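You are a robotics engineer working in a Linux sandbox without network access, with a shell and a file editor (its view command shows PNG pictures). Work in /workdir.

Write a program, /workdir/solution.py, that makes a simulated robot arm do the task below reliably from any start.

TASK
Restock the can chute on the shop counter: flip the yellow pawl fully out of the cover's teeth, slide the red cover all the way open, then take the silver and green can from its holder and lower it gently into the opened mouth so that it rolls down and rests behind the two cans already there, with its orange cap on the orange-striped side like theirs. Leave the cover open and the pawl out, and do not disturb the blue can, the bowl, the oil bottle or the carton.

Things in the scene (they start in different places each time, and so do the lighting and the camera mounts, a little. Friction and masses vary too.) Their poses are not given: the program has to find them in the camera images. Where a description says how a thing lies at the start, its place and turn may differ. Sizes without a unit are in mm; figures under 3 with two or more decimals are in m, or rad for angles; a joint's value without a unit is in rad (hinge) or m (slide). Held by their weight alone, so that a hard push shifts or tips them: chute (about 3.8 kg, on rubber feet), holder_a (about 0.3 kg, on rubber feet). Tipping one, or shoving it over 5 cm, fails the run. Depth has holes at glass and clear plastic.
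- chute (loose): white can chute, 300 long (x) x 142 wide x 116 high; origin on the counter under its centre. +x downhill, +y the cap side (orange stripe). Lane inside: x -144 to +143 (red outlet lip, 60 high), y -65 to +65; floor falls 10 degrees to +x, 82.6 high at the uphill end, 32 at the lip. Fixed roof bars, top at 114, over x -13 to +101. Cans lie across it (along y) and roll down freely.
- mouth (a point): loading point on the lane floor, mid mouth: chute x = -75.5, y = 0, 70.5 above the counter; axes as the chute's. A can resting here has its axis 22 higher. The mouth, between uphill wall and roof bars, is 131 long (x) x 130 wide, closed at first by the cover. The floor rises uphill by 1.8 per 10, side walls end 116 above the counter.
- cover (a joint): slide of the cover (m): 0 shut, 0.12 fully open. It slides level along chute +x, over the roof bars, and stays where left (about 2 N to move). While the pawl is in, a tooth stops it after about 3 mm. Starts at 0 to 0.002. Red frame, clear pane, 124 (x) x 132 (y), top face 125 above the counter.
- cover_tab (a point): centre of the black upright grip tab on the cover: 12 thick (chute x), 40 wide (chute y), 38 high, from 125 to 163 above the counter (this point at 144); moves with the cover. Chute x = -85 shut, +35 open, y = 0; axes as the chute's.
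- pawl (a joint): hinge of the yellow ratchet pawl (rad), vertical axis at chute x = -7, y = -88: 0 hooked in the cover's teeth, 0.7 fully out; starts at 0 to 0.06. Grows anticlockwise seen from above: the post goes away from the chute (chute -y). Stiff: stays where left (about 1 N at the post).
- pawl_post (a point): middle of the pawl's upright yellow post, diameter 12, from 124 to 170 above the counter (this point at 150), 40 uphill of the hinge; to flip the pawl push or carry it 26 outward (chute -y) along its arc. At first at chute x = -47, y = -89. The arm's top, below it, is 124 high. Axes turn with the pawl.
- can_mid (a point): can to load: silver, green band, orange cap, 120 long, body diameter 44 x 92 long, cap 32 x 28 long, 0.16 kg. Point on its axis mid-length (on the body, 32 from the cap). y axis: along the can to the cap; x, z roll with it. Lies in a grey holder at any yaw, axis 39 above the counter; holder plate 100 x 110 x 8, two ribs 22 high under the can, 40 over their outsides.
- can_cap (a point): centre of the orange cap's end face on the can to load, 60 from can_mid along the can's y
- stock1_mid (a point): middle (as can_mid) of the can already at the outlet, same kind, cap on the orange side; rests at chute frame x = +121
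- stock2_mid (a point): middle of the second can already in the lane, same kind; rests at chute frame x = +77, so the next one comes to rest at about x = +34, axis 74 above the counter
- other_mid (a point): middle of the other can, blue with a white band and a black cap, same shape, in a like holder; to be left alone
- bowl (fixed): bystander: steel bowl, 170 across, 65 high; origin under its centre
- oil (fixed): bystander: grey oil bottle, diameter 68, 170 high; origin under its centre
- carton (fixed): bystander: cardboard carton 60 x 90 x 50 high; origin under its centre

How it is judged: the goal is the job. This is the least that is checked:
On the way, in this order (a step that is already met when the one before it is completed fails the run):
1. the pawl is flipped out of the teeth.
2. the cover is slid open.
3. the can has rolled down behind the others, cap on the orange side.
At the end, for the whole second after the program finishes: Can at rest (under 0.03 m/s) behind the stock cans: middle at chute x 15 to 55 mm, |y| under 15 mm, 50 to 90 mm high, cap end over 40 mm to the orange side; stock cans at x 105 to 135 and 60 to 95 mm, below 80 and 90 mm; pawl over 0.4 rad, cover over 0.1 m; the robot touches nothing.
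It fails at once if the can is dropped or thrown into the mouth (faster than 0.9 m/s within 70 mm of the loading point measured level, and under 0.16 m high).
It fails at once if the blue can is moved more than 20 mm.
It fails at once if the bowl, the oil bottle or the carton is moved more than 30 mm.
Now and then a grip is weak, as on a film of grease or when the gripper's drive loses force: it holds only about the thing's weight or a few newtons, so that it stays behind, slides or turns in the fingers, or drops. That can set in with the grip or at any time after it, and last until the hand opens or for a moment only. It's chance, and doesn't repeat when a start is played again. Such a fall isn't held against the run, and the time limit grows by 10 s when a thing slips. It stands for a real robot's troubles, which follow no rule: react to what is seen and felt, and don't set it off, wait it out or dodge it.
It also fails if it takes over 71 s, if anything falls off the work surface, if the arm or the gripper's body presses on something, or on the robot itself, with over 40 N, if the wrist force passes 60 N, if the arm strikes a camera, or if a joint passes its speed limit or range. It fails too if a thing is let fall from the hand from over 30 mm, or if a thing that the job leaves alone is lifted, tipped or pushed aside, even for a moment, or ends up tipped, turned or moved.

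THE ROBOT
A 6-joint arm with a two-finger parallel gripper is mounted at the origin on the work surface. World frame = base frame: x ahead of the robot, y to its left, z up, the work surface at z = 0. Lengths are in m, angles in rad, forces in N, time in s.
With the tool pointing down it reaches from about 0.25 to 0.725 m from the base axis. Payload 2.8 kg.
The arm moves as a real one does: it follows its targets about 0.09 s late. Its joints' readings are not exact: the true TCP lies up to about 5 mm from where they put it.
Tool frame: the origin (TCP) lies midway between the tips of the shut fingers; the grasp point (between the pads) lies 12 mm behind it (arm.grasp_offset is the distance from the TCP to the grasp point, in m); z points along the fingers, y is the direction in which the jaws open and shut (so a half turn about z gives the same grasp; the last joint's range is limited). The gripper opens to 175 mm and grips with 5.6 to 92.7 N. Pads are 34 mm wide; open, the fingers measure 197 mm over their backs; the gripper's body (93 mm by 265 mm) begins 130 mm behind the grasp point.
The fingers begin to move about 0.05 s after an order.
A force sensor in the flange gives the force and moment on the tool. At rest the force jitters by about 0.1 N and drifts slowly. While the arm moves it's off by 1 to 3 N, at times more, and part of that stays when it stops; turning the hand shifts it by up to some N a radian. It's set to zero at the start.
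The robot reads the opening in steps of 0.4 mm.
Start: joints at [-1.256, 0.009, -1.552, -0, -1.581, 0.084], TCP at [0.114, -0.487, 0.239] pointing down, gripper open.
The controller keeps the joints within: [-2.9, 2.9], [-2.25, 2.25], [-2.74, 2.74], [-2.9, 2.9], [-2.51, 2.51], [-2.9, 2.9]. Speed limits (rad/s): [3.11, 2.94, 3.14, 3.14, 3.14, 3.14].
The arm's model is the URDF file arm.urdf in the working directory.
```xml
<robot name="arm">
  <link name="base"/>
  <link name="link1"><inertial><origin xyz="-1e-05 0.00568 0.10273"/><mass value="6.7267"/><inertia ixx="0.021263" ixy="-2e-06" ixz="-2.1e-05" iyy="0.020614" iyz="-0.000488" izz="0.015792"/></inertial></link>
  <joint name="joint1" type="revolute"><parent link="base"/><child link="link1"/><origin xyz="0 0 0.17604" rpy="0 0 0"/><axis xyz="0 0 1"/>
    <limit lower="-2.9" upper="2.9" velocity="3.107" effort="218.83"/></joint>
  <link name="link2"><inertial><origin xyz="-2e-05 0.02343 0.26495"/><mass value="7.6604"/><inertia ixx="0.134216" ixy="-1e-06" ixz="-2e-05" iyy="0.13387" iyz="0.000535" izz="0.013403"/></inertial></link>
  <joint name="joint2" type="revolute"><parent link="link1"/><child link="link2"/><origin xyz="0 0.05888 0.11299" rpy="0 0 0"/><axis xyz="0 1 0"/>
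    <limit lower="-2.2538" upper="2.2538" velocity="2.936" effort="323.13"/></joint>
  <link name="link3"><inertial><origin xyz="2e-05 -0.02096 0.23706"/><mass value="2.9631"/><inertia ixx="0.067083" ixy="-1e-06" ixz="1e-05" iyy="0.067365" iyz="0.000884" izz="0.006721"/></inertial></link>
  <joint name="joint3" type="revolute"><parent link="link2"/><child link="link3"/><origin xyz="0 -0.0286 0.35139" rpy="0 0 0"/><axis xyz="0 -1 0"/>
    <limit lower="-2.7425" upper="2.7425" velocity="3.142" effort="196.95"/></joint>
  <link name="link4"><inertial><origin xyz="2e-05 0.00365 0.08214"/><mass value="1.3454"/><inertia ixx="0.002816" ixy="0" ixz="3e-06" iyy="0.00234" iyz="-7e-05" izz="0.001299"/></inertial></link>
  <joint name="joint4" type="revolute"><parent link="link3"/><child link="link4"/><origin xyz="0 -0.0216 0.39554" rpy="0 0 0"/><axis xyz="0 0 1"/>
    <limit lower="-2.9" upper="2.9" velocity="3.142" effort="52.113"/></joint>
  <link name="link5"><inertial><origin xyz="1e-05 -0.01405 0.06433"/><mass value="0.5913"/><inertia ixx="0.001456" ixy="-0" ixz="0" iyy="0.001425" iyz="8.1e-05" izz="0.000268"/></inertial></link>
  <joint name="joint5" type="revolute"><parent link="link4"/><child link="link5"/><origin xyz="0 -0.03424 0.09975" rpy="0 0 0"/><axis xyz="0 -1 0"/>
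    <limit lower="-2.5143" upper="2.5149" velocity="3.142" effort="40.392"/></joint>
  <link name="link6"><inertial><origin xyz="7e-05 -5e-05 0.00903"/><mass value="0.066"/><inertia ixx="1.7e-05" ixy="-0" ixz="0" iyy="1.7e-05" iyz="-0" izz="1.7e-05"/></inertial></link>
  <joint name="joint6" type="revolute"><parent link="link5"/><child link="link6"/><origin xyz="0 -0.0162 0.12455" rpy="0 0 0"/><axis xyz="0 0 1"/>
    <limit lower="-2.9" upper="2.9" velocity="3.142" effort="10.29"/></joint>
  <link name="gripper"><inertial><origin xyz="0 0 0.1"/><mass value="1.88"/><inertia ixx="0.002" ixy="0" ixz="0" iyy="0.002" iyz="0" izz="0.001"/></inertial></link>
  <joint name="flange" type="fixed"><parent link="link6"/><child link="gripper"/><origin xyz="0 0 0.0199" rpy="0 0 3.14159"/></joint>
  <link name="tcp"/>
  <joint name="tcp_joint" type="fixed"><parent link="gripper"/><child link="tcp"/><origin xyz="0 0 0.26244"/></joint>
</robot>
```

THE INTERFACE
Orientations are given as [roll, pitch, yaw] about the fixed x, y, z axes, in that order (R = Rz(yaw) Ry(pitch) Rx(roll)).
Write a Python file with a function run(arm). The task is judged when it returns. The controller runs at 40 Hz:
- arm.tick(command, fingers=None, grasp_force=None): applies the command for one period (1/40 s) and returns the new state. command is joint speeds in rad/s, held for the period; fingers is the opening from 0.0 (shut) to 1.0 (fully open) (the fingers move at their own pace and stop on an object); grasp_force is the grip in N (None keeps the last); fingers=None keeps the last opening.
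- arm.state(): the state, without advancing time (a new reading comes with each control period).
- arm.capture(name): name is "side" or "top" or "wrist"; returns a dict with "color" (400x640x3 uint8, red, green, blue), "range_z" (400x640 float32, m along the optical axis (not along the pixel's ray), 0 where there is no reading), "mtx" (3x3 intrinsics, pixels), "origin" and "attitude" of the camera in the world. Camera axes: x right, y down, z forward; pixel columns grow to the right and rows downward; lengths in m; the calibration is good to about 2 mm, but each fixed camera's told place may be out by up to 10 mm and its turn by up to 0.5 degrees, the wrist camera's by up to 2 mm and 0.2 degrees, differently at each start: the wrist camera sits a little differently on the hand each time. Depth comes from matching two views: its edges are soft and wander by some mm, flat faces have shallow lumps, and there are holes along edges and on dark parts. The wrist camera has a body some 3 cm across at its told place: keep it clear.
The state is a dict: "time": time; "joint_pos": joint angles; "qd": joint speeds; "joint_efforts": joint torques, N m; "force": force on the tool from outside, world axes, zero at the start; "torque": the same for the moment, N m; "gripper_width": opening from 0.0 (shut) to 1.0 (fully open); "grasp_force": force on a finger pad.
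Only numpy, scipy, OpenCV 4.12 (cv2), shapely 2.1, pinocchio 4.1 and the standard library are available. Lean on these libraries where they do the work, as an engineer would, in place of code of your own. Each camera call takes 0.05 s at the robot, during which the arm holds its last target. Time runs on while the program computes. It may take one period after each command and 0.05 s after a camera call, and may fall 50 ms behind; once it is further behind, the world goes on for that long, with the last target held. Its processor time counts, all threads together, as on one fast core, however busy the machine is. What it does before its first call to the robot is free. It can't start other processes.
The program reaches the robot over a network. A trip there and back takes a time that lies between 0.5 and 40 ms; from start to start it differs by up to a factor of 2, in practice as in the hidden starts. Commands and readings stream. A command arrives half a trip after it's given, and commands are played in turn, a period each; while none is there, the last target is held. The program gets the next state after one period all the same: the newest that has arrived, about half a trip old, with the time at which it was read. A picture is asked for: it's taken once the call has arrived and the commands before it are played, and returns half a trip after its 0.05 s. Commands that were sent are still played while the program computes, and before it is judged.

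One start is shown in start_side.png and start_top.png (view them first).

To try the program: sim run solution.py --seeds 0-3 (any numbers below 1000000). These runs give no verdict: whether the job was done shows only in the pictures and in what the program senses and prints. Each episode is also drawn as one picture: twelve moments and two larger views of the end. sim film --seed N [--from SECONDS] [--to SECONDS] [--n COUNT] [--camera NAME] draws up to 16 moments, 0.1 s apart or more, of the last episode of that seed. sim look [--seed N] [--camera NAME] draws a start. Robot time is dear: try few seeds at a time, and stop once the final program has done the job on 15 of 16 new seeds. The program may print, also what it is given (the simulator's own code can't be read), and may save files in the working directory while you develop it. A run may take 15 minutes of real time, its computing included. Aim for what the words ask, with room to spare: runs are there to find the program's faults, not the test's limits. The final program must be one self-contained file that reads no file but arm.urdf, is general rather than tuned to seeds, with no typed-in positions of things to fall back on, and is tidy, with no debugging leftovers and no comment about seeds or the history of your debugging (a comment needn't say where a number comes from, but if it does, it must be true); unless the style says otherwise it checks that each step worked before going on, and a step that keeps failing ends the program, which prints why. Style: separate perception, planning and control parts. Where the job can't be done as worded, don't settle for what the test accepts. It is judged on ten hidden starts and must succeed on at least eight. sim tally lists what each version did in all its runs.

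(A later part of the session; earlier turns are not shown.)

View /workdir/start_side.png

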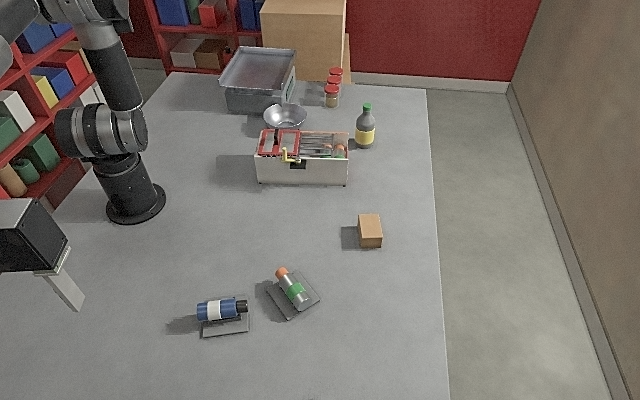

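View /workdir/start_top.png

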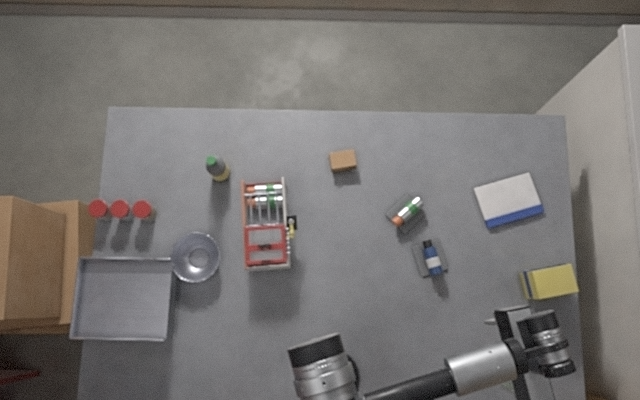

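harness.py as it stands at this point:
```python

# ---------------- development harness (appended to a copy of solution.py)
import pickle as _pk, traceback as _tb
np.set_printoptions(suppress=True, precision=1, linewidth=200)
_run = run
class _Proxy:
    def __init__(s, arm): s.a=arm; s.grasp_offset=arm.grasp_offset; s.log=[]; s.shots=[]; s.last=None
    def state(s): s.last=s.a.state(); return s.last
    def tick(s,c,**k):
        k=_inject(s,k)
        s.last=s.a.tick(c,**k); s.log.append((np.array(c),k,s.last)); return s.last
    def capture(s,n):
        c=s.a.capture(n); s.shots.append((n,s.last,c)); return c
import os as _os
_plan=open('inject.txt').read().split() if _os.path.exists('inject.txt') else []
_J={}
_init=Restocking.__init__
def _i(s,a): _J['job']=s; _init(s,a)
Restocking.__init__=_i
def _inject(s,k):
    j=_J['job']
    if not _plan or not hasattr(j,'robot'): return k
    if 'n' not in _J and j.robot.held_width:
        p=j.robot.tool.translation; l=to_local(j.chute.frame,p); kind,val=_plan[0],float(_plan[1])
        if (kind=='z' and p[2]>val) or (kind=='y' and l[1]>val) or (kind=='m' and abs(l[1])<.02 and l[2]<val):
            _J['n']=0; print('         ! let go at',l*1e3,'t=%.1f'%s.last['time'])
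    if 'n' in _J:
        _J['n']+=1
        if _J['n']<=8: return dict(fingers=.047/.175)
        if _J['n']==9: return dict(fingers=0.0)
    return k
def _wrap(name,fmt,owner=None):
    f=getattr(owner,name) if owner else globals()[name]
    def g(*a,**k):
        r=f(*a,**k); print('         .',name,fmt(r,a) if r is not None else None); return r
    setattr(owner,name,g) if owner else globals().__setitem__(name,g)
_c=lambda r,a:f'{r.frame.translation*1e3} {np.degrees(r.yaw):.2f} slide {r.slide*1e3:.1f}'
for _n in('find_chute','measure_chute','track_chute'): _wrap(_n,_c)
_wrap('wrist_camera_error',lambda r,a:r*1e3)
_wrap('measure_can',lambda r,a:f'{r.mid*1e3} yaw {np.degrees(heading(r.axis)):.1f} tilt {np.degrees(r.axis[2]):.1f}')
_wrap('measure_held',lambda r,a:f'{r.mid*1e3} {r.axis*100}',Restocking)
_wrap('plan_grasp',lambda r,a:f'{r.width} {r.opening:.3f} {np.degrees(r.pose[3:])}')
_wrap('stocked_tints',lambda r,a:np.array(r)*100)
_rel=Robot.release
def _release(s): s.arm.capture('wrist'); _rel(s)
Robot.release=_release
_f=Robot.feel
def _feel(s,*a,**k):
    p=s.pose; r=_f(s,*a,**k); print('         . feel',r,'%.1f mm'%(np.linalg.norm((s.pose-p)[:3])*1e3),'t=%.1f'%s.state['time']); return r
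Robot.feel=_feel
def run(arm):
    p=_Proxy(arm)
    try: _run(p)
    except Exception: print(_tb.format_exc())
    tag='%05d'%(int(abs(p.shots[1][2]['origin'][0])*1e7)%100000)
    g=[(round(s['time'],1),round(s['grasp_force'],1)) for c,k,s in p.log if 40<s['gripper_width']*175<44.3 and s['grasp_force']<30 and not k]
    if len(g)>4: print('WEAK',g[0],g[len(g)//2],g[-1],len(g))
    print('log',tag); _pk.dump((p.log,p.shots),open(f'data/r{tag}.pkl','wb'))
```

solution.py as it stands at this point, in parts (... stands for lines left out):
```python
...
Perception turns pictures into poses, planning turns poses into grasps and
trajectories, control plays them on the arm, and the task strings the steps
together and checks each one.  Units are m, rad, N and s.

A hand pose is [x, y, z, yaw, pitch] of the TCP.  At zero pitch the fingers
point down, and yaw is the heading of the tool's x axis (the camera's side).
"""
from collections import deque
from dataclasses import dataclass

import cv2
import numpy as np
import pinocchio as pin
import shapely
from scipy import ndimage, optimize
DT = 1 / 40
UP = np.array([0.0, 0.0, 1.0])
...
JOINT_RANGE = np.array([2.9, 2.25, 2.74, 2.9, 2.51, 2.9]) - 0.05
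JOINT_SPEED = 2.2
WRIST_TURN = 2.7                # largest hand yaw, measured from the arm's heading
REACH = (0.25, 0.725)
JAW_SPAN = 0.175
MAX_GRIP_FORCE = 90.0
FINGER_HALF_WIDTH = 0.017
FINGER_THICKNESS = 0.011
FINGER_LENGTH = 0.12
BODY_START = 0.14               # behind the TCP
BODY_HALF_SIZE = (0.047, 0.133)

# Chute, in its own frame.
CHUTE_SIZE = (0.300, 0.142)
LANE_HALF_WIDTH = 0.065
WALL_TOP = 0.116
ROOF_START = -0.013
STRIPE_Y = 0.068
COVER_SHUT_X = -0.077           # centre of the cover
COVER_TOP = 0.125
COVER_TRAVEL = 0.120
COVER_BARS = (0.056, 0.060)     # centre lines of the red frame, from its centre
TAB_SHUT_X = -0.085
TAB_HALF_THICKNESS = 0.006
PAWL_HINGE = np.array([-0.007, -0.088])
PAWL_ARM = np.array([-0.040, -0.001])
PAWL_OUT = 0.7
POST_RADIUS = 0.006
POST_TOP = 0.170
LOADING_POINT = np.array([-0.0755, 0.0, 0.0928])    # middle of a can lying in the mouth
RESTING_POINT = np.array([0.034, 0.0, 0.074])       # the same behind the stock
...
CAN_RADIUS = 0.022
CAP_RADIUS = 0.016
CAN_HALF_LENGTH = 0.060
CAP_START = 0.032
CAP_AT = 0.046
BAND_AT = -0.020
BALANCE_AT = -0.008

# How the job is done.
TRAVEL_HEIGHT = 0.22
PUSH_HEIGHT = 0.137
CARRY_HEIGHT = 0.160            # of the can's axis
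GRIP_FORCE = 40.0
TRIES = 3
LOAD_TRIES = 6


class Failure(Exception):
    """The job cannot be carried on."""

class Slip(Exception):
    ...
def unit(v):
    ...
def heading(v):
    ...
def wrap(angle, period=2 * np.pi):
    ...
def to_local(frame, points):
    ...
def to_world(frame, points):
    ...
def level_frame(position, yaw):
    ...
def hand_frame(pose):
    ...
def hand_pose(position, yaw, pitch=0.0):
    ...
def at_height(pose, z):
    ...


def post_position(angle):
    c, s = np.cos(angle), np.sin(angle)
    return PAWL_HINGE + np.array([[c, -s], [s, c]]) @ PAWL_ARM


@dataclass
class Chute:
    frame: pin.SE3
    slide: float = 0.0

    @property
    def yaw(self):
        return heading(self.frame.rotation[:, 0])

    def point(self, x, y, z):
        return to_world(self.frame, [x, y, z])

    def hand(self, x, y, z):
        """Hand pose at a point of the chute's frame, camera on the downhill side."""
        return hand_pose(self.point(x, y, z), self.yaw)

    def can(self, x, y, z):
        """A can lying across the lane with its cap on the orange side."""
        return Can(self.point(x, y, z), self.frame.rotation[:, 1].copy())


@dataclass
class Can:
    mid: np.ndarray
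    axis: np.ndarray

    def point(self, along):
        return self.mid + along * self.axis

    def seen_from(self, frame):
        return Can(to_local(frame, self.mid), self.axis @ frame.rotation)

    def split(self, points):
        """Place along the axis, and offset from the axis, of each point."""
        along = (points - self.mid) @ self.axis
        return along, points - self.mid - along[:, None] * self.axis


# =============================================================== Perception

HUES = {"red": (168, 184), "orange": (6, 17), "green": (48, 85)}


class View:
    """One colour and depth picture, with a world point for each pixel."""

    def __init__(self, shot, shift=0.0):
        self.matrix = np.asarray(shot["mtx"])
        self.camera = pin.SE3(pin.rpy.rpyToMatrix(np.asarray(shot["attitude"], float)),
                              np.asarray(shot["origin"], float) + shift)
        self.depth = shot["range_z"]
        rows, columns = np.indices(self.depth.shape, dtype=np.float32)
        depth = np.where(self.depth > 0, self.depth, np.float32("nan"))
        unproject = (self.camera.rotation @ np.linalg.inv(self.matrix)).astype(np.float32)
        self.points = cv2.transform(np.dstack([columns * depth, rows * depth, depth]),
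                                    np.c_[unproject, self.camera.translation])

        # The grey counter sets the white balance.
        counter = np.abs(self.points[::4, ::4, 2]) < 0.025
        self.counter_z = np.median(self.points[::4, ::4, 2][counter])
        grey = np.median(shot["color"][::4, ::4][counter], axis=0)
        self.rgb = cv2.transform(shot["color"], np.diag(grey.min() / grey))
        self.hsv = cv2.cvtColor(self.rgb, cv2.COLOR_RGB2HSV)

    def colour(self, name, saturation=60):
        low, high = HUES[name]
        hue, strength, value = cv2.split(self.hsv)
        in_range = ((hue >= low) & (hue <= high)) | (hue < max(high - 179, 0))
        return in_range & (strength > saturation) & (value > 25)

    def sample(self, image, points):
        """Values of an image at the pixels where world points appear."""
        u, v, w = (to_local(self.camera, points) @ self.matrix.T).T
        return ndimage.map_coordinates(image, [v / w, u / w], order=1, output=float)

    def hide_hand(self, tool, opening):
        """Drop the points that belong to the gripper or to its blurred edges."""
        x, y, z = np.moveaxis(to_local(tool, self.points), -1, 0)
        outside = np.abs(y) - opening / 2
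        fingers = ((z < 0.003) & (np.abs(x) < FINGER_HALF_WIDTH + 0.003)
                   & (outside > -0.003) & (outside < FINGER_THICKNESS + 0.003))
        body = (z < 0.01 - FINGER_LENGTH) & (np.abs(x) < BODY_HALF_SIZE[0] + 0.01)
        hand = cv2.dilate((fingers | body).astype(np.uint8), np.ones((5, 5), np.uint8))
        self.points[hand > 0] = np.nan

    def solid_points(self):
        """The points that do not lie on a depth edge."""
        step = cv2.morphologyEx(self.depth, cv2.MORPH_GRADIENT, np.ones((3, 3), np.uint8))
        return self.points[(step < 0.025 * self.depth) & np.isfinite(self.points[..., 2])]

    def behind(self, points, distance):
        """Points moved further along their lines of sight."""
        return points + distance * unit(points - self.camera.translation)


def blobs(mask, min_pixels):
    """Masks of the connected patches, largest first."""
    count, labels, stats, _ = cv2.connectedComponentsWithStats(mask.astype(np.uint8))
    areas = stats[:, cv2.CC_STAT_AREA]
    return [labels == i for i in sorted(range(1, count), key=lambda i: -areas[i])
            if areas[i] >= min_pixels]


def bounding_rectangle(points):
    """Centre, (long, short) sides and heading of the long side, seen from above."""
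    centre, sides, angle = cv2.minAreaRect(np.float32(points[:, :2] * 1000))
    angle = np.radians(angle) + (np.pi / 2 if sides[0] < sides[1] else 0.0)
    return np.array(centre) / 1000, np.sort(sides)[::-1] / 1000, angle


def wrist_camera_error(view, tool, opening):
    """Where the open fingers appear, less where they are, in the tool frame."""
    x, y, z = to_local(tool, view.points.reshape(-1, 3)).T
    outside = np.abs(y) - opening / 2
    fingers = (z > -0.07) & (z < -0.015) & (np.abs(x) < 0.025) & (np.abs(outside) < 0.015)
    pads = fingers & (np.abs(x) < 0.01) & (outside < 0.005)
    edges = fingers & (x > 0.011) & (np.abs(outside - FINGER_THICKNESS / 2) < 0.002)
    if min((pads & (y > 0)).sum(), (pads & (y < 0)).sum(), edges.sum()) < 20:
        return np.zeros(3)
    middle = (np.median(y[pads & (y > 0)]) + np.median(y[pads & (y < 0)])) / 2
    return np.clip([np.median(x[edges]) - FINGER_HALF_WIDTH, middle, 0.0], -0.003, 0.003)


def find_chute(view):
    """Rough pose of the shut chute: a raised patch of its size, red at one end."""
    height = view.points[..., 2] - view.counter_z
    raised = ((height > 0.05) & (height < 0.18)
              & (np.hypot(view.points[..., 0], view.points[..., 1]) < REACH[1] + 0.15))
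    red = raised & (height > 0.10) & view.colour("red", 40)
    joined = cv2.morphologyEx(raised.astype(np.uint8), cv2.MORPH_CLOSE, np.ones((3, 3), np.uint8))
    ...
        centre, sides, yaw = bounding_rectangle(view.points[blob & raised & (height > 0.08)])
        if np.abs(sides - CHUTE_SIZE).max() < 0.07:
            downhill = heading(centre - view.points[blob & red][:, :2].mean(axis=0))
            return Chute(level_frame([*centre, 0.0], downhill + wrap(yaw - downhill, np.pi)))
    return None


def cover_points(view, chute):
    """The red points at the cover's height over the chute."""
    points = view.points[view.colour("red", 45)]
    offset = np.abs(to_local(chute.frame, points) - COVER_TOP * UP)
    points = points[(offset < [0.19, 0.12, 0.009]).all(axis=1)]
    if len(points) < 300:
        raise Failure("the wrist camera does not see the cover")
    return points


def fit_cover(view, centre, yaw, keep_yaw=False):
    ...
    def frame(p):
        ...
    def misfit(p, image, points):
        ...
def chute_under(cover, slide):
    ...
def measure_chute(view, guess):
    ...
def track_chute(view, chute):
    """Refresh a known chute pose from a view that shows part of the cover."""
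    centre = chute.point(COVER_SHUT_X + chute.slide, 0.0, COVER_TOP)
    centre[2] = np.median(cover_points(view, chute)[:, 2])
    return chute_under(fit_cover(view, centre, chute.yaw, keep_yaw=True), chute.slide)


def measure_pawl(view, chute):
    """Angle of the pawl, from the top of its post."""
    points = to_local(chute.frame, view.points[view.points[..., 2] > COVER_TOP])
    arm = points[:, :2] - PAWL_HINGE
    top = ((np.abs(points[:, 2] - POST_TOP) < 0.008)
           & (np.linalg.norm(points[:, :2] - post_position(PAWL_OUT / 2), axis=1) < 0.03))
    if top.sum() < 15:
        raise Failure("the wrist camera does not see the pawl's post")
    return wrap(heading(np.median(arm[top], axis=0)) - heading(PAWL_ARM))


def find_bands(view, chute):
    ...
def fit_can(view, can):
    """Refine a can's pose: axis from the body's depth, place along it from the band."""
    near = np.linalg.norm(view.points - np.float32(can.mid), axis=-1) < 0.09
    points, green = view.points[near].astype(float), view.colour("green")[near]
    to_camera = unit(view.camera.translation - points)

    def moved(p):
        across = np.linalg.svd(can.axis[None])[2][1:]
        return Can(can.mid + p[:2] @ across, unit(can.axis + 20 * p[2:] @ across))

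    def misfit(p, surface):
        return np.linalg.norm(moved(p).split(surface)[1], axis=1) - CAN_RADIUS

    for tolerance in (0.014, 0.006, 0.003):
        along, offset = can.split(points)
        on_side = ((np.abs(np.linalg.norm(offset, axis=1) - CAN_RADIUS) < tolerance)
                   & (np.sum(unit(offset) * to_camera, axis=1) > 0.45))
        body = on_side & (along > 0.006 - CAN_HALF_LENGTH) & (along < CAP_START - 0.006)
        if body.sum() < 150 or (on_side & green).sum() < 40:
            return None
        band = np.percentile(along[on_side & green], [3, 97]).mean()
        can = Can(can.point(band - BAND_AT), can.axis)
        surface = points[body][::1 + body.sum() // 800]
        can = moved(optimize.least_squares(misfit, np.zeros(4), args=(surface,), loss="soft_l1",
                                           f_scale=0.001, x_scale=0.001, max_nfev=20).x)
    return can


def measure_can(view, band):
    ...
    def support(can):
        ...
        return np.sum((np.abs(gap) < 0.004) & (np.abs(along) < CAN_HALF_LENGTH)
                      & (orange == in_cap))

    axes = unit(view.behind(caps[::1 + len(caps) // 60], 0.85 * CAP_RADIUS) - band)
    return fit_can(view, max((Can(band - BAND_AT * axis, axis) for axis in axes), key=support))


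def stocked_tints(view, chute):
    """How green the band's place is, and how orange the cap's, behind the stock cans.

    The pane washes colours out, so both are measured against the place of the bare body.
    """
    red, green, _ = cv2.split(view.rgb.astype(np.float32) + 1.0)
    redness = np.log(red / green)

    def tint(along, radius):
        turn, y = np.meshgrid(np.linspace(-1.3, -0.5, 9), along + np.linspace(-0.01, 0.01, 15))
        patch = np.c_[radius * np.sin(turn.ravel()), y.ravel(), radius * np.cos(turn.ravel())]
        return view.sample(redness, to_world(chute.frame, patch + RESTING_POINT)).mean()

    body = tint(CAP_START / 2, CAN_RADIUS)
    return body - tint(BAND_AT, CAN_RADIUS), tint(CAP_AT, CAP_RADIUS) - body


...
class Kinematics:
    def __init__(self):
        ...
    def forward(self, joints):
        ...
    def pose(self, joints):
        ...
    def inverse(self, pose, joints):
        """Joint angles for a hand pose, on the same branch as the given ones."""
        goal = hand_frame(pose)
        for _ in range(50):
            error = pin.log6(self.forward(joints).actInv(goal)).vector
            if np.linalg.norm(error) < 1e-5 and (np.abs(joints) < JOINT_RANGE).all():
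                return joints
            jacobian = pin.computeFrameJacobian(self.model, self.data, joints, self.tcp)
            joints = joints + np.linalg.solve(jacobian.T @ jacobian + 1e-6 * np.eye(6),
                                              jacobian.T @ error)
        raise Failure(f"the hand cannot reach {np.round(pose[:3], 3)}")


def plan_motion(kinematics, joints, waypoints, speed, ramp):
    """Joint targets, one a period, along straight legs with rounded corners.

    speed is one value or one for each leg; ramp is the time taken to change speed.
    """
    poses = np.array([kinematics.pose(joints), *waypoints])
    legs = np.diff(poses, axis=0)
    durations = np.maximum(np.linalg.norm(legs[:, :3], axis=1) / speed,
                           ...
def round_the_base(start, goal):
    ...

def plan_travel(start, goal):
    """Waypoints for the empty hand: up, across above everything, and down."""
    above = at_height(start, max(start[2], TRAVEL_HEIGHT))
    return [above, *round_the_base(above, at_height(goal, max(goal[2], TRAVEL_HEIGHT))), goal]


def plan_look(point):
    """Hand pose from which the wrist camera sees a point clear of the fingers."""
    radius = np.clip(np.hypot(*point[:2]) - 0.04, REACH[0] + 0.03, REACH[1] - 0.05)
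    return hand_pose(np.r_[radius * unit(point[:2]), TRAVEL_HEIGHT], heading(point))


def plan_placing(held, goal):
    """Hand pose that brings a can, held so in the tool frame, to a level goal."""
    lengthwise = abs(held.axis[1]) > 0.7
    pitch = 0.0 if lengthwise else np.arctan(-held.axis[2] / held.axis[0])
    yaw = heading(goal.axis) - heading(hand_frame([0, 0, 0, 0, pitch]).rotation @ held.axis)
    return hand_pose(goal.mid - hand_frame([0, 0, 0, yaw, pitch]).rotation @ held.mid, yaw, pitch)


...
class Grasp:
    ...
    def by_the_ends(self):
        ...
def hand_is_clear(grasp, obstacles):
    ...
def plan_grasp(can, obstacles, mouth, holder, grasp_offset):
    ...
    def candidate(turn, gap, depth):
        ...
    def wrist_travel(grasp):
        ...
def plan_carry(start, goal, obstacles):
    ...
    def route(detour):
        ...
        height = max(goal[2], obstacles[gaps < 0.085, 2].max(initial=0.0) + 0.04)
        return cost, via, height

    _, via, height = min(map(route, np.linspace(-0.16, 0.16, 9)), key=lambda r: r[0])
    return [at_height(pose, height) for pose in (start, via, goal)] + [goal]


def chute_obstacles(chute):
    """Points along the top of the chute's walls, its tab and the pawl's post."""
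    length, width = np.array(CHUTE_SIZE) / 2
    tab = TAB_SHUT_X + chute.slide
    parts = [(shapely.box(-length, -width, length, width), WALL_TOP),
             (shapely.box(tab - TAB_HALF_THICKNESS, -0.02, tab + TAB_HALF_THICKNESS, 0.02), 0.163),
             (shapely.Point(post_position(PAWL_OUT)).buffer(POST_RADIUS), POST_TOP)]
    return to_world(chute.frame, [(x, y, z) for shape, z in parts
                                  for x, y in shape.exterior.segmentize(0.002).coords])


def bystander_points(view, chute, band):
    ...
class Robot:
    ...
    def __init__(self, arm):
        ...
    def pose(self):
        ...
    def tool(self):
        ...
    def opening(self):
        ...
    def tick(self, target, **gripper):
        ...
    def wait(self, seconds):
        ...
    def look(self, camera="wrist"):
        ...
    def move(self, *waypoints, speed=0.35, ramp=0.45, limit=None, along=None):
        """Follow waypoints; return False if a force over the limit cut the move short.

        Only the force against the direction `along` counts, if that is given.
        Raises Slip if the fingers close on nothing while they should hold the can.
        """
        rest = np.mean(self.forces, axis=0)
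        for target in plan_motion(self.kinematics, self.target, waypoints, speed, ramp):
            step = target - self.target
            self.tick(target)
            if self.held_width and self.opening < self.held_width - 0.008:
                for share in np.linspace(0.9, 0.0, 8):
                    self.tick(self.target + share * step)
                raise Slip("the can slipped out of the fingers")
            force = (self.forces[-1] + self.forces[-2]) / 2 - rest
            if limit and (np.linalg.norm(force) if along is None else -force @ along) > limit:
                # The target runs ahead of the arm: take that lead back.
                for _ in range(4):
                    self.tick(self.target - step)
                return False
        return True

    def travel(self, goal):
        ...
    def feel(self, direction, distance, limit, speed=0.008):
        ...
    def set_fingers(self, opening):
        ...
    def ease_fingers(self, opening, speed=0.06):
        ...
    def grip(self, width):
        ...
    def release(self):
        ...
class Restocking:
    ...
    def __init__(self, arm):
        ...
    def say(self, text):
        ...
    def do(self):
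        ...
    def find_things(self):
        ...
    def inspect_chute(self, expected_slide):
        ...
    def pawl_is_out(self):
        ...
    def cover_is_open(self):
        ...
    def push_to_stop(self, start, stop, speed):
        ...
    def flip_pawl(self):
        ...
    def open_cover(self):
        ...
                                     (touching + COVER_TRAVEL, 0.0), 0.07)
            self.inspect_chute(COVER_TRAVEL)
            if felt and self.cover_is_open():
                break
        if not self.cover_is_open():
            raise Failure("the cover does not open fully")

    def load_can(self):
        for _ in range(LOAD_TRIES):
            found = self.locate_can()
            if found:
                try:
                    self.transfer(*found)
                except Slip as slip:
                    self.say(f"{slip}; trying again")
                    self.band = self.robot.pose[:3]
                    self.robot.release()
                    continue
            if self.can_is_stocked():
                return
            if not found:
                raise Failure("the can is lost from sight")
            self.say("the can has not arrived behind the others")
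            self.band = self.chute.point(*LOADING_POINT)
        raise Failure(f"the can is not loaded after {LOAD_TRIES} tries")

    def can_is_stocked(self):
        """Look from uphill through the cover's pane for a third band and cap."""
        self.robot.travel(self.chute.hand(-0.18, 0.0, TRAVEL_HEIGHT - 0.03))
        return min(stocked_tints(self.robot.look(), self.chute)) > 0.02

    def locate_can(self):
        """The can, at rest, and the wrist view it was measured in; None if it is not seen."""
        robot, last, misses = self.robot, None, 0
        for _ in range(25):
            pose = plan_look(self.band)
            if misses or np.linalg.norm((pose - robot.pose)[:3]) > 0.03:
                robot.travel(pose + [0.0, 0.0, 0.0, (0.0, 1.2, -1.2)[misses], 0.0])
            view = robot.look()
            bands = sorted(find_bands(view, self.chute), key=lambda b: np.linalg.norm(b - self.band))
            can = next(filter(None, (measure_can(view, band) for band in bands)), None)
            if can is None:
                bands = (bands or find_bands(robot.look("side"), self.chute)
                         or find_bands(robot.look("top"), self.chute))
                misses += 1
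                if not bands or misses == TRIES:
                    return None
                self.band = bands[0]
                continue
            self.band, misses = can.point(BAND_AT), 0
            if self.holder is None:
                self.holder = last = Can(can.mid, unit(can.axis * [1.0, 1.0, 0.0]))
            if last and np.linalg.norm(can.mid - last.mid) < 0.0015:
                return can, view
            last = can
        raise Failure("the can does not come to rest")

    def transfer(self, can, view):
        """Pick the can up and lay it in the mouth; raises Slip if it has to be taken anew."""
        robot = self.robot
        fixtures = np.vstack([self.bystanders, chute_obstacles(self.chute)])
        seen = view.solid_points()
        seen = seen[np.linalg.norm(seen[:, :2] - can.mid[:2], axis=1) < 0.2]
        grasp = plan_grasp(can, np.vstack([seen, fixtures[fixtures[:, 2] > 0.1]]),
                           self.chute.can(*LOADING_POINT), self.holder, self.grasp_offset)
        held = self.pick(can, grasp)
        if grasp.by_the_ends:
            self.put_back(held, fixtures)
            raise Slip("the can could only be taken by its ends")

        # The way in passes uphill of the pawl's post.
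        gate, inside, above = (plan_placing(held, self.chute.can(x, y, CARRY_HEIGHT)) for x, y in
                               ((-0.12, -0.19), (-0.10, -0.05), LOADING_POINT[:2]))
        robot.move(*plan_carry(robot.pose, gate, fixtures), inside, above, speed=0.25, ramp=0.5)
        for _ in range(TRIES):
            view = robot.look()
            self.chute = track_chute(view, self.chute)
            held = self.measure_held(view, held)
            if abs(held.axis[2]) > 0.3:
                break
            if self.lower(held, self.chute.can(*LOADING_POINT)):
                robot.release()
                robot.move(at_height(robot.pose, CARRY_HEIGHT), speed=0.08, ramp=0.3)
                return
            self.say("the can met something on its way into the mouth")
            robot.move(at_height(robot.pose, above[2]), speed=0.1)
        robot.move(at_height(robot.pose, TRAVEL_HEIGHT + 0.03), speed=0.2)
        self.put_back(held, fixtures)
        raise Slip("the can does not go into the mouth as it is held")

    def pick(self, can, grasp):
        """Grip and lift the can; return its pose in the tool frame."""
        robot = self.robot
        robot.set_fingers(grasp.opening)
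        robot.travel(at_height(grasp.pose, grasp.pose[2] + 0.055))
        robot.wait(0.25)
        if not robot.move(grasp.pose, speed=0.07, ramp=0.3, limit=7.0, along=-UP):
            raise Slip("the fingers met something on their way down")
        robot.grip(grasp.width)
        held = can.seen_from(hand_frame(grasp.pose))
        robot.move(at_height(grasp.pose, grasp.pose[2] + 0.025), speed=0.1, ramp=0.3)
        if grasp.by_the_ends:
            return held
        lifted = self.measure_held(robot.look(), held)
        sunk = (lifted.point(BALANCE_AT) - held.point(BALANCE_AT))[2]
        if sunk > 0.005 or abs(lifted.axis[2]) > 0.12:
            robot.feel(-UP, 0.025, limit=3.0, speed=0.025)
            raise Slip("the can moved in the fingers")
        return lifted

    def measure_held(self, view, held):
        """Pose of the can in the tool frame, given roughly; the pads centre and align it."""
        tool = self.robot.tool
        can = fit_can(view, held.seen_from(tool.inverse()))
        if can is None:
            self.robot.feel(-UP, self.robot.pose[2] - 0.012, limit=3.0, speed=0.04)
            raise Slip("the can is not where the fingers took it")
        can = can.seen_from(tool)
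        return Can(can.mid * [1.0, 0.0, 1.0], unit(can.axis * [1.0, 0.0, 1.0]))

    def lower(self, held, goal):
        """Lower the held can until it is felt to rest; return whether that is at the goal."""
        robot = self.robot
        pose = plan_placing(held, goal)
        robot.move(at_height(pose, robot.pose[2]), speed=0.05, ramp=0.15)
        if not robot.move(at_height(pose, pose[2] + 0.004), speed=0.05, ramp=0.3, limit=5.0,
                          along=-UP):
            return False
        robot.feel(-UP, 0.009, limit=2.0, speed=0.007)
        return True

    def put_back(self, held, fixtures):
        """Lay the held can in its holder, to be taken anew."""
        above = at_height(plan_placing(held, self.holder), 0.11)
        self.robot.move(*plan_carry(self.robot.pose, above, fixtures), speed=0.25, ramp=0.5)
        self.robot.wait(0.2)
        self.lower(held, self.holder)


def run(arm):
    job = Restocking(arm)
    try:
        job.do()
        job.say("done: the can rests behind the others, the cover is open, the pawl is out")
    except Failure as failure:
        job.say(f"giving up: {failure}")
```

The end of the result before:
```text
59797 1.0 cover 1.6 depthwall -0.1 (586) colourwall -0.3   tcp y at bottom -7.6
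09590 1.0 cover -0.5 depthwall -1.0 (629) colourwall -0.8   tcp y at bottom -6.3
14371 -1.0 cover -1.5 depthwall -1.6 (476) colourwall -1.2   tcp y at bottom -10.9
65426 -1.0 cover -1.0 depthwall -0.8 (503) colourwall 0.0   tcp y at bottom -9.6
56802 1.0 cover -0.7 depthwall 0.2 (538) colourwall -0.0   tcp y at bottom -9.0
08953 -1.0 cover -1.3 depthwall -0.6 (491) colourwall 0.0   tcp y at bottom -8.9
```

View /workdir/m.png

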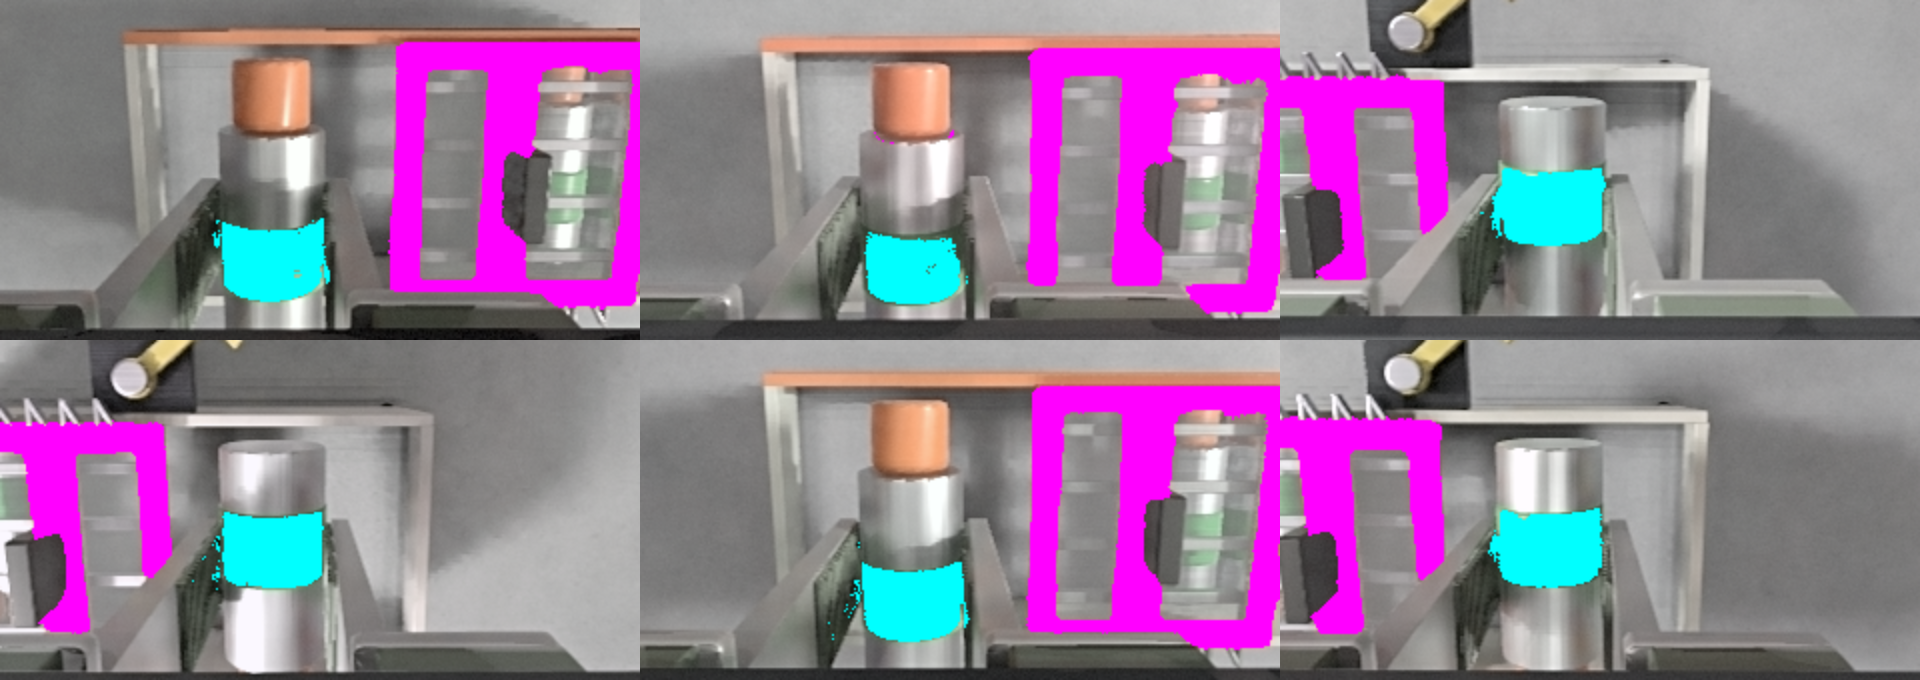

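```bash
cd /workdir; python3 - <<'E'
s=open('solution.py').read()
def rep(a,b):
    global s
    assert s.count(a)==1,a
    s=s.replace(a,b)
def span(a,b,new):
    global s
    i=s.index(a);j=s.index(b,i); s=s[:i]+new+s[j:]

span("def cover_points","def measure_pawl",'''def fit_cover(view, guess):
    """Frame of the cover's top that lays the centre lines of its bars on the red."""
    red = view.colour("red", 45)
    points = view.points[red]
    offset = np.abs(to_local(guess.frame, points) - COVER_TOP * UP)
    points = points[(offset < [0.19, 0.13, 0.009]).all(axis=1)]
    if len(points) < 300:
        raise Failure("the wrist camera does not see the cover")
    points = points[np.linalg.norm(points - points.mean(axis=0), axis=1) < 0.1]
    centre, _, yaw = bounding_rectangle(points)
    yaw = guess.yaw + wrap(yaw - guess.yaw, np.pi / 2)
    height = np.median(points[:, 2])

    ends, sides = COVER_BARS
    outline = shapely.box(-ends, -sides, ends, sides).exterior.segmentize(0.003)
    model = np.array([(x, y, -0.002) for x, y in outline.coords
                      if abs(x) < ends - 0.012 or abs(y) < sides - 0.012])

    def frame(p):
        return level_frame([*(centre + p[:2] / 1000), height], yaw + p[2] / 100)

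    def misfit(p, image, bars):
        return np.sum((1.5 - view.sample(image, to_world(frame(p), bars))) ** 2)

    p, red = np.zeros(3), red.astype(np.float32)
    for blur in (6.0, 3.5):
        p = optimize.minimize(misfit, p, args=(cv2.GaussianBlur(red, (0, 0), blur), model),
                              method="Powell", options={"xtol": 1e-2, "ftol": 1e-5}).x
        model = model[view.sample(red, to_world(frame(p), model)) > 0.5]
        if len(model) < 60:
            raise Failure("the red patch does not match the cover's frame")
    return frame(p)


def measure_chute(view, guess):
    """Pose of the chute and slide of its cover, from a view of the whole cover."""
    cover = fit_cover(view, guess)

    # The orange stripe starts at the chute's uphill end.
    x = np.arange(-0.21, 0.15, 0.0005)
    orange = view.colour("orange", 45).astype(np.float32)
    lines = [np.c_[x, np.tile([STRIPE_Y + dy, WALL_TOP - COVER_TOP], (len(x), 1))]
             for dy in (-0.0015, 0.0, 0.0015)]
    seen = np.max([view.sample(orange, to_world(cover, line)) for line in lines], axis=0) > 0.5
    stripe = x[ndimage.binary_opening(seen, np.ones(6))]
    if len(stripe) < 100:
        raise Failure("the wrist camera does not see the orange stripe")
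    middle = stripe[0] + CHUTE_SIZE[0] / 2
    return Chute(cover * level_frame([middle, 0.0, -COVER_TOP], 0.0), -middle - COVER_SHUT_X)


def centre_on_wall(view, chute):
    """Correct the chute's sideways place by the top of the mouth's wall under the camera."""
    wall = np.copysign(STRIPE_Y, to_local(chute.frame, view.camera.translation)[1])
    offset = (to_local(chute.frame, view.points[view.points[..., 2] > 0.1])
              - [LOADING_POINT[0], wall, WALL_TOP])
    top = (np.abs(offset) < [0.05, 0.012, 0.004]).all(axis=1)
    if top.sum() < 100:
        return chute
    return Chute(chute.frame * level_frame([0.0, np.median(offset[top, 1]), 0.0], 0.0), chute.slide)


''')
rep("track_chute(view, self.chute)","centre_on_wall(view, self.chute)")
rep('view.colour("green")[near]','view.colour("green", 45)[near]')
rep('''def stocked_tints''','''def measure_held_can(view, tool, expected):
    """Pose in the tool frame of a can held across its body, or None.

    The can may have sunk or turned between the pads, which keep it centred and aligned.
    """
    for sunk, turned in itertools.product((0.0, 0.015, 0.03), (0.0, 0.5, -0.5)):
        guess = Can(expected.mid + [0.0, 0.0, sunk],
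                    pin.rpy.rpyToMatrix(0.0, turned, 0.0) @ expected.axis)
        can = fit_can(view, guess.seen_from(tool.inverse()))
        if can:
            can = can.seen_from(tool)
            if abs(can.mid[1]) < 0.005 and abs(can.axis[1]) < 0.1:
                return Can(can.mid * [1.0, 0.0, 1.0], unit(can.axis * [1.0, 0.0, 1.0]))
    return None


def stocked_tints''')
rep("from collections import deque","import itertools\nfrom collections import deque")
rep("BODY_HALF_SIZE = (0.047, 0.133)\n","BODY_HALF_SIZE = (0.047, 0.133)\nWRIST_CAMERA = (0.074, 0.018, -0.242)               # in the tool frame\nWRIST_CENTRE = (0.0, 0.0, -0.407)\n")
rep('''        raise Failure(f"the hand cannot reach {np.round(pose[:3], 3)}")
''','''        raise Failure(f"the hand cannot reach {np.round(pose[:3], 3)}")

    def reaches(self, pose):
        """Whether a hand pose can be taken with the elbow up and the wrist clear of the base."""
        elbow_up = np.array([heading(pose), 0.4, -1.4, 0.0, -1.34, heading(pose) - pose[3]])
        try:
            self.inverse(pose, elbow_up)
        except Failure:
            return False
        return np.hypot(*to_world(hand_frame(pose), WRIST_CENTRE)[:2]) > REACH[0] - 0.02
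''')
span("def plan_look","def plan_placing",'''def plan_look(point, chute):
    """Hand pose from which the wrist camera sees a point past the fingers and the chute."""
    x, y, z = to_local(chute.frame, point)
    if abs(x) < 0.2 and abs(y) < 0.15 and z < 0.06:
        point = chute.point(x, np.copysign(0.2, y), z)
    radius = np.clip(np.hypot(*point[:2]) - 0.05, REACH[0] + 0.03, REACH[1] - 0.05)
    return hand_pose(np.r_[radius * unit(point[:2]), TRAVEL_HEIGHT], heading(point))


''')
span("@dataclass\nclass Grasp","def chute_obstacles",'''@dataclass
class Grasp:
    pose: np.ndarray
    width: float
    opening: float

    @property
    def by_the_ends(self):
        return self.width > CAN_HALF_LENGTH

    def backed_off(self, distance):
        """A pose on the line of approach; a leaning hand backs out from under overhangs."""
        distance = 0.11 if abs(self.pose[4]) > 0.2 else distance
        return np.r_[to_world(hand_frame(self.pose), [0.0, 0.0, -distance]), self.pose[3:]]


def hand_is_clear(grasp, obstacles):
    """Whether the open hand can advance to a grasp without meeting obstacle points."""
    points = to_local(hand_frame(grasp.pose), obstacles)
    (x, y), z = np.abs(points[:, :2]).T, points[:, 2]
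    fingers = ((z < 0.002) & (x < FINGER_HALF_WIDTH + 0.004) & (y > grasp.width / 2)
               & (y < grasp.opening / 2 + FINGER_THICKNESS + 0.004))
    way_out = (z < -0.05) & (y < grasp.width / 2) & (
        x < (CAN_RADIUS if grasp.by_the_ends else CAN_HALF_LENGTH + BALANCE_AT))
    body = ((z < 0.012 - BODY_START) & (x < BODY_HALF_SIZE[0] + 0.012)
            & (y < BODY_HALF_SIZE[1] + 0.012))
    camera = np.linalg.norm(points - WRIST_CAMERA, axis=1) < 0.05
    return np.sum(fingers | way_out | body | camera) < 8


def plan_grasp(kinematics, can, obstacles, mouth, holder, grasp_offset):
    """Grasp across the can's body or, with no room beside it, by its ends.

    The hand stays square to the can if it fits so, and otherwise leans.  Of the two
    ways round, it takes the one that turns the wrist least on the way to the mouth
    or, for a grasp by the ends, to the holder.
    """
    if abs(can.axis[2]) > 0.65:
        raise Failure("the can stands on end, and cannot be gripped for loading")
    along, offset = can.split(obstacles)
    obstacles = obstacles[(np.abs(along) > CAN_HALF_LENGTH + 0.004)
                          | (np.linalg.norm(offset, axis=1) > CAN_RADIUS + 0.004)]

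    def candidate(turn, lean, gap, depth):
        by_ends = abs(np.cos(turn)) < 0.5
        pose = hand_pose(can.point(0.0 if by_ends else BALANCE_AT), heading(can.axis) + turn,
                         lean - np.cos(turn) * np.arcsin(can.axis[2]))
        pose[:3] = to_world(hand_frame(pose), [0.0, 0.0, depth])
        width = 2 * (CAN_HALF_LENGTH if by_ends else CAN_RADIUS)
        return Grasp(pose, width, width + 2 * gap)

    def wrist_travel(grasp):
        placing = plan_placing(can.seen_from(hand_frame(grasp.pose)),
                               holder if grasp.by_the_ends else mouth)
        within = all(abs(pose[3] - heading(pose)) < WRIST_TURN for pose in (grasp.pose, placing))
        return abs(placing[3] - grasp.pose[3]) if within else np.inf

    # Turn from the can's axis, lean, gap at each finger, and fingertips' depth past the axis.
    styles = [(0.0, 0.0, 0.015, grasp_offset), (0.0, 0.0, 0.006, 0.008), (0.0, 0.35, 0.008, 0.006),
              (np.pi / 2, 0.0, 0.01, 0.008), (np.pi / 2, 0.4, 0.01, 0.004),
              (np.pi / 2, 0.65, 0.01, 0.003), (np.pi / 2, 0.85, 0.008, 0.002)]
    for turn, lean, gap, depth in styles:
        grasps = [candidate(turn + flip, way, gap, depth)
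                  for flip in (0.0, np.pi) for way in {lean, -lean}]
        for grasp in sorted(grasps, key=wrist_travel):
            if (np.isfinite(wrist_travel(grasp)) and kinematics.reaches(grasp.pose)
                    and kinematics.reaches(at_height(grasp.backed_off(0.0), TRAVEL_HEIGHT))
                    and hand_is_clear(grasp, obstacles)):
                return grasp
    raise Failure("the can is out of reach, or there is no room for the fingers round it")


def plan_carry(start, goal, axis, obstacles):
    """Waypoints and speeds that take the held can to a goal, where it lies along `axis`.

    A can that falls while moving sideways rolls far.  So it is turned first, carried
    low, slowly where it goes sideways, and round other things where that is short.
    """
    chord = heading(goal - start)
    aside = np.array([-np.sin(chord), np.cos(chord)])
    things = shapely.points(obstacles[:, :2])
    turned = np.r_[start[:3], np.clip(goal[3], heading(start) - WRIST_TURN,
                                      heading(start) + WRIST_TURN), goal[4]]

    def route(detour):
        via = (turned + goal) / 2
        via[:2] += detour * aside
        line = shapely.LineString([start[:2], via[:2], goal[:2]])
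        gaps = shapely.distance(line, things)
        inside = min(REACH[0] + 0.04, np.hypot(*start[:2]), np.hypot(*goal[:2]))
        beyond = (max(inside - line.distance(shapely.Point(0, 0)), 0.0)
                  + max(np.hypot(*via[:2]) - REACH[1] + 0.05, 0.0))
        cost = line.length - 3 * gaps.min(initial=0.09) + 100 * beyond
        return cost, via, max(start[2], obstacles[gaps < 0.085, 2].max(initial=0.04) + 0.04)

    _, via, height = min(map(route, np.linspace(-0.16, 0.16, 9)), key=lambda r: r[0])
    waypoints = [at_height(pose, height) for pose in (start, turned, via)]
    waypoints += [at_height(goal, max(height, goal[2])), goal]
    legs = np.diff([start, *waypoints], axis=0)[:, :3]
    sideways = np.abs(legs @ np.cross(axis, UP)) / (np.linalg.norm(legs, axis=1) + 1e-9)
    return waypoints, list(1 / np.maximum(1 / CARRY_SPEED, sideways / SIDEWAYS_SPEED))


''')
rep("GRIP_FORCE = 40.0\n","CARRY_SPEED = 0.22\nSIDEWAYS_SPEED = 0.09\nGRIP_FORCE = 40.0\n")
rep("self.opening < self.held_width - 0.008","self.opening < self.held_width - 0.02")
span("    def locate_can","def run(arm)",'''    def locate_can(self):
        """The can, at rest, and the wrist view it was measured in; None if it is not seen."""
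        robot, last, misses = self.robot, None, 0
        for _ in range(25):
            pose = plan_look(self.band, self.chute)
            if misses or np.linalg.norm((pose - robot.pose)[:3]) > 0.03:
                robot.travel(pose + [0.0, 0.0, 0.0, (0.0, 0.0, 1.2, -1.2)[misses], 0.0])
            view = robot.look()
            bands = find_bands(view, self.chute)
            can = next(filter(None, (measure_can(view, band) for band in bands)), None)
            if can is None:
                bands = (bands or find_bands(robot.look("side"), self.chute)
                         or find_bands(robot.look("top"), self.chute))
                misses += 1
                if not bands or misses > TRIES:
                    return None
                self.band = bands[0]
                continue
            self.band, misses = can.point(BAND_AT), 0
            if self.holder is None:
                self.holder = last = Can(can.mid, unit(can.axis * [1.0, 1.0, 0.0]))
            if last and np.linalg.norm(can.mid - last.mid) < 0.0015:
                return can, view
            last = can
        raise Failure("the can does not come to rest")

    def transfer(self, can, view):
        """Pick the can up and lay it in the mouth; raises Slip if it has to be taken anew."""
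        robot = self.robot
        fixtures = np.vstack([self.bystanders, chute_obstacles(self.chute)])
        seen = view.solid_points()
        seen = seen[np.linalg.norm(seen[:, :2] - can.mid[:2], axis=1) < 0.2]
        mouth = self.chute.can(*LOADING_POINT)
        grasp = plan_grasp(robot.kinematics, can, np.vstack([seen, fixtures[fixtures[:, 2] > 0.1]]),
                           mouth, self.holder, self.grasp_offset)
        held = self.pick(can, grasp)
        if grasp.by_the_ends:
            self.put_back(held, fixtures)
            raise Slip("the can could only be taken by its ends")

        # The way in passes uphill of the pawl's post.
        gate, inside, above = (plan_placing(held, self.chute.can(x, y, CARRY_HEIGHT)) for x, y in
                               ((-0.115, -0.19), (-0.10, -0.05), LOADING_POINT[:2]))
        waypoints, speeds = plan_carry(robot.pose, gate, mouth.axis, fixtures)
        robot.move(*waypoints, inside, above, speed=speeds + [CARRY_SPEED] * 2, ramp=0.5)
        for _ in range(TRIES):
            view = robot.look()
            self.chute = centre_on_wall(view, self.chute)
            measured = measure_held_can(view, robot.tool, held)
            held = measured or held
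            if measured is None or abs(held.axis[2]) > 0.45:
                break
            if self.lower(held, self.chute.can(*LOADING_POINT)):
                robot.release()
                robot.move(at_height(robot.pose, CARRY_HEIGHT), speed=0.08, ramp=0.3)
                return
            self.say("the can met something on its way into the mouth")
            robot.move(at_height(robot.pose, above[2]), speed=0.1)
        robot.move(at_height(robot.pose, TRAVEL_HEIGHT + 0.03), speed=CARRY_SPEED)
        self.put_back(held, fixtures)
        raise Slip("the can does not go into the mouth as it is held")

    def pick(self, can, grasp):
        """Grip and lift the can; return its pose in the tool frame."""
        robot = self.robot
        robot.set_fingers(grasp.opening)
        robot.travel(grasp.backed_off(0.055))
        robot.wait(0.25)
        if not robot.move(grasp.pose, speed=0.07, ramp=0.3, limit=7.0,
                          along=hand_frame(grasp.pose).rotation[:, 2]):
            robot.move(grasp.backed_off(0.055), speed=0.1)
            raise Slip("the fingers met something on their way to the can")
        try:
            robot.grip(grasp.width)
        except Slip:
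            robot.release()
            robot.move(grasp.backed_off(0.055), speed=0.15, ramp=0.3)
            raise
        held = can.seen_from(hand_frame(grasp.pose))
        robot.move(grasp.backed_off(0.025), speed=0.1, ramp=0.3)
        if grasp.by_the_ends:
            return held
        lifted = measure_held_can(robot.look(), robot.tool, held)
        if (lifted is None or np.linalg.norm(lifted.axis - held.axis) > 0.12
                or (lifted.point(BALANCE_AT) - held.point(BALANCE_AT))[2] > 0.005):
            way_back = (grasp.pose - robot.pose)[:3]
            robot.feel(unit(way_back), np.linalg.norm(way_back), limit=3.0, speed=0.015)
            raise Slip("the can moved in the fingers")
        return lifted

    def lower(self, held, goal):
        """Lower the held can until it is felt to rest; return whether that is at the goal."""
        robot = self.robot
        pose = plan_placing(held, goal)
        robot.move(at_height(pose, robot.pose[2]), speed=0.05, ramp=0.15)
        if robot.move(at_height(pose, pose[2] + 0.004), speed=0.045, ramp=0.3, limit=5.0,
                      along=-UP):
            robot.feel(-UP, 0.009, limit=2.0, speed=0.007)
        # A can that has sunk in the fingers arrives early, but not as early as the walls' tops.
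        return robot.pose[2] - pose[2] < 0.02

    def put_back(self, held, fixtures):
        """Lay the held can in its holder, to be taken anew."""
        robot = self.robot
        above = plan_placing(held, Can(self.holder.mid + 0.05 * UP, self.holder.axis))
        waypoints, speeds = plan_carry(robot.pose, above, self.holder.axis, fixtures)
        robot.move(*waypoints, speed=speeds, ramp=0.5)
        robot.wait(0.2)
        self.lower(held, self.holder)


''')
span("    def load_can","    def can_is_stocked",'''    def load_can(self):
        searches = 0
        for _ in range(LOAD_TRIES):
            found = self.locate_can()
            if found:
                try:
                    self.transfer(*found)
                except Slip as slip:
                    self.say(f"{slip}; trying again")
                    self.band = self.robot.pose[:3]
                    self.robot.release()
                    continue
            if self.can_is_stocked():
                return
            self.say("the can is not behind the others")
            searches = 0 if found else searches + 1
            if searches == 2:
                raise Failure("the can is lost from sight")
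            self.band = self.chute.point(*LOADING_POINT)
        raise Failure(f"the can is not loaded after {LOAD_TRIES} tries")

''')
open('solution.py','w').write(s)
s=open('harness.py').read()
rep("'track_chute'","'centre_on_wall'")
rep("_wrap('measure_held',lambda r,a:f'{r.mid*1e3} {r.axis*100}',Restocking)","_wrap('measure_held_can',lambda r,a:f'{r.mid*1e3} {r.axis*100}')")
rep("return dict(fingers=.047/.175)","return dict(fingers=.047/.175,grasp_force=40)")
open('harness.py','w').write(s)
E
cat > off.py <<'E'
import pickle,time
from solution import *
np.set_printoptions(suppress=True,precision=1,linewidth=200)
K=Kinematics()
def mk(s,c,err):
  T=K.forward(s['joint_pos']); v=View(c,-T.rotation@err); v.hide_hand(T,s['gripper_width']*.175); return v,T
def load(tag):
  log,shots=pickle.load(open(f'data/r{tag}.pkl','rb'))
  n,s,c=shots[0]; err=wrist_camera_error(View(c),K.forward(s['joint_pos']),.175)
  ch=find_chute(View(shots[1][2])); v,T=mk(*shots[5][1:],err); return shots,err,measure_chute(v,ch),v
for tag in '59797 09590 14371 08953'.split():
  shots,err,ch,v=load(tag); print(tag,'empty-lane tints',np.array(stocked_tints(v,ch))*100)
  v,T=mk(*shots[-4][1:],err); sg=np.sign(to_local(ch.frame,v.camera.translation)[1])
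  for dx,dz,t in((0,0,0),(0,-.012,0),(0,-.024,0),(0,0,.3),(0,-.01,-.6),(.015,-.01,.7)):
    r=measure_held_can(v,T,Can(np.array([sg*.008+dx,0,-.0115+dz]),np.array([sg*np.cos(t),0,np.sin(t)])))
    print('  ',dx,dz,t,r and (r.mid*1e3,r.axis*100))
for tag in('34547','77384'):
  shots,err,ch,v=load(tag); v,T=mk(*shots[6][1:],err); h=measure_can(v,find_bands(v,ch)[0])
  v,T=mk(*shots[-1][1:],err); can=measure_can(v,find_bands(v,ch)[0]); seen=v.solid_points(); seen=seen[np.linalg.norm(seen[:,:2]-can.mid[:2],axis=1)<.2]
  t=time.time()
  try: g=plan_grasp(K,can,np.vstack([seen,chute_obstacles(ch)]),ch.can(*LOADING_POINT),h,.0115);print(tag,to_local(ch.frame,can.mid)*1e3,g.width,np.degrees(g.pose[3:]),time.time()-t)
  except Failure as e: print(tag,e)
E
python3 off.py
```

```text
59797 empty-lane tints [0.2 0.5]
   0 0 0 (array([  9.3,   0. , -11.6]), array([100.,   0.,   0.]))
   0 -0.012 0 (array([  9.3,   0. , -11.6]), array([100. ,   0. ,  -0.1]))
   0 -0.024 0 (array([  9.3,   0. , -11.6]), array([100. ,   0. ,  -0.1]))
   0 0 0.3 (array([  9.3,   0. , -11.6]), array([100. ,   0. ,  -0.4]))
   0 -0.01 -0.6 (array([  9. ,   0. , -11.6]), array([100. ,   0. ,  -0.2]))
   0.015 -0.01 0.7 (array([  9.3,   0. , -11.6]), array([100. ,   0. ,  -0.4]))
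09590 empty-lane tints [0.3 0.1]
   0 0 0 (array([  6.8,   0. , -11.2]), array([100. ,  -0. ,   1.3]))
   0 -0.012 0 (array([  6.7,   0. , -11.3]), array([100. ,  -0. ,   1.2]))
   0 -0.024 0 (array([  6.7,   0. , -11.3]), array([100. ,  -0. ,   1.2]))
   0 0 0.3 (array([  6.7,   0. , -11.2]), array([100. ,  -0. ,   1.2]))
   0 -0.01 -0.6 (array([  6.4,   0. , -11.2]), array([100. ,  -0. ,   1.1]))
   0.015 -0.01 0.7 (array([  6.6,   0. , -11.3]), array([100. ,  -0. ,   1.4]))
14371 empty-lane tints [-0.   0.3]
   0 0 0 (array([ -9.5,   0. , -10.7]), array([-100. ,   -0. ,   -0.1]))
   0 -0.012 0 (array([ -9.5,   0. , -10.7]), array([-100.,   -0.,    0.]))
   0 -0.024 0 (array([ -9.4,  -0. , -10.6]), array([-100. ,   -0. ,    0.2]))
   0 0 0.3 (array([ -9.5,   0. , -10.7]), array([-100. ,   -0. ,   -0.2]))
   0 -0.01 -0.6 (array([ -9.3,   0. , -10.7]), array([-100. ,    0. ,   -0.1]))
   0.015 -0.01 0.7 (array([ -9.5,  -0. , -10.7]), array([-100. ,   -0. ,    0.1]))
08953 empty-lane tints [0.4 1.4]
   0 0 0 (array([ -7.7,   0. , -11.5]), array([-100. ,    0. ,   -0.4]))
   0 -0.012 0 (array([ -7.7,   0. , -11.5]), array([-100. ,    0. ,   -0.4]))
   0 -0.024 0 (array([ -7.7,   0. , -11.6]), array([-100. ,    0. ,   -0.6]))
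   0 0 0.3 (array([ -7.7,   0. , -11.6]), array([-100. ,    0. ,   -0.6]))
   0 -0.01 -0.6 (array([ -7.5,   0. , -11.5]), array([-100. ,    0. ,   -0.3]))
   0.015 -0.01 0.7 (array([ -7.7,   0. , -11.5]), array([-100. ,    0. ,   -0.5]))
34547 [-116.9  -92.4   20.6] 0.12 [-77.5  37.2] 0.027327537536621094
77384 [  -8.9 -108.3   21.7] 0.12 [ 73.  -37.2] 0.02384662628173828
```

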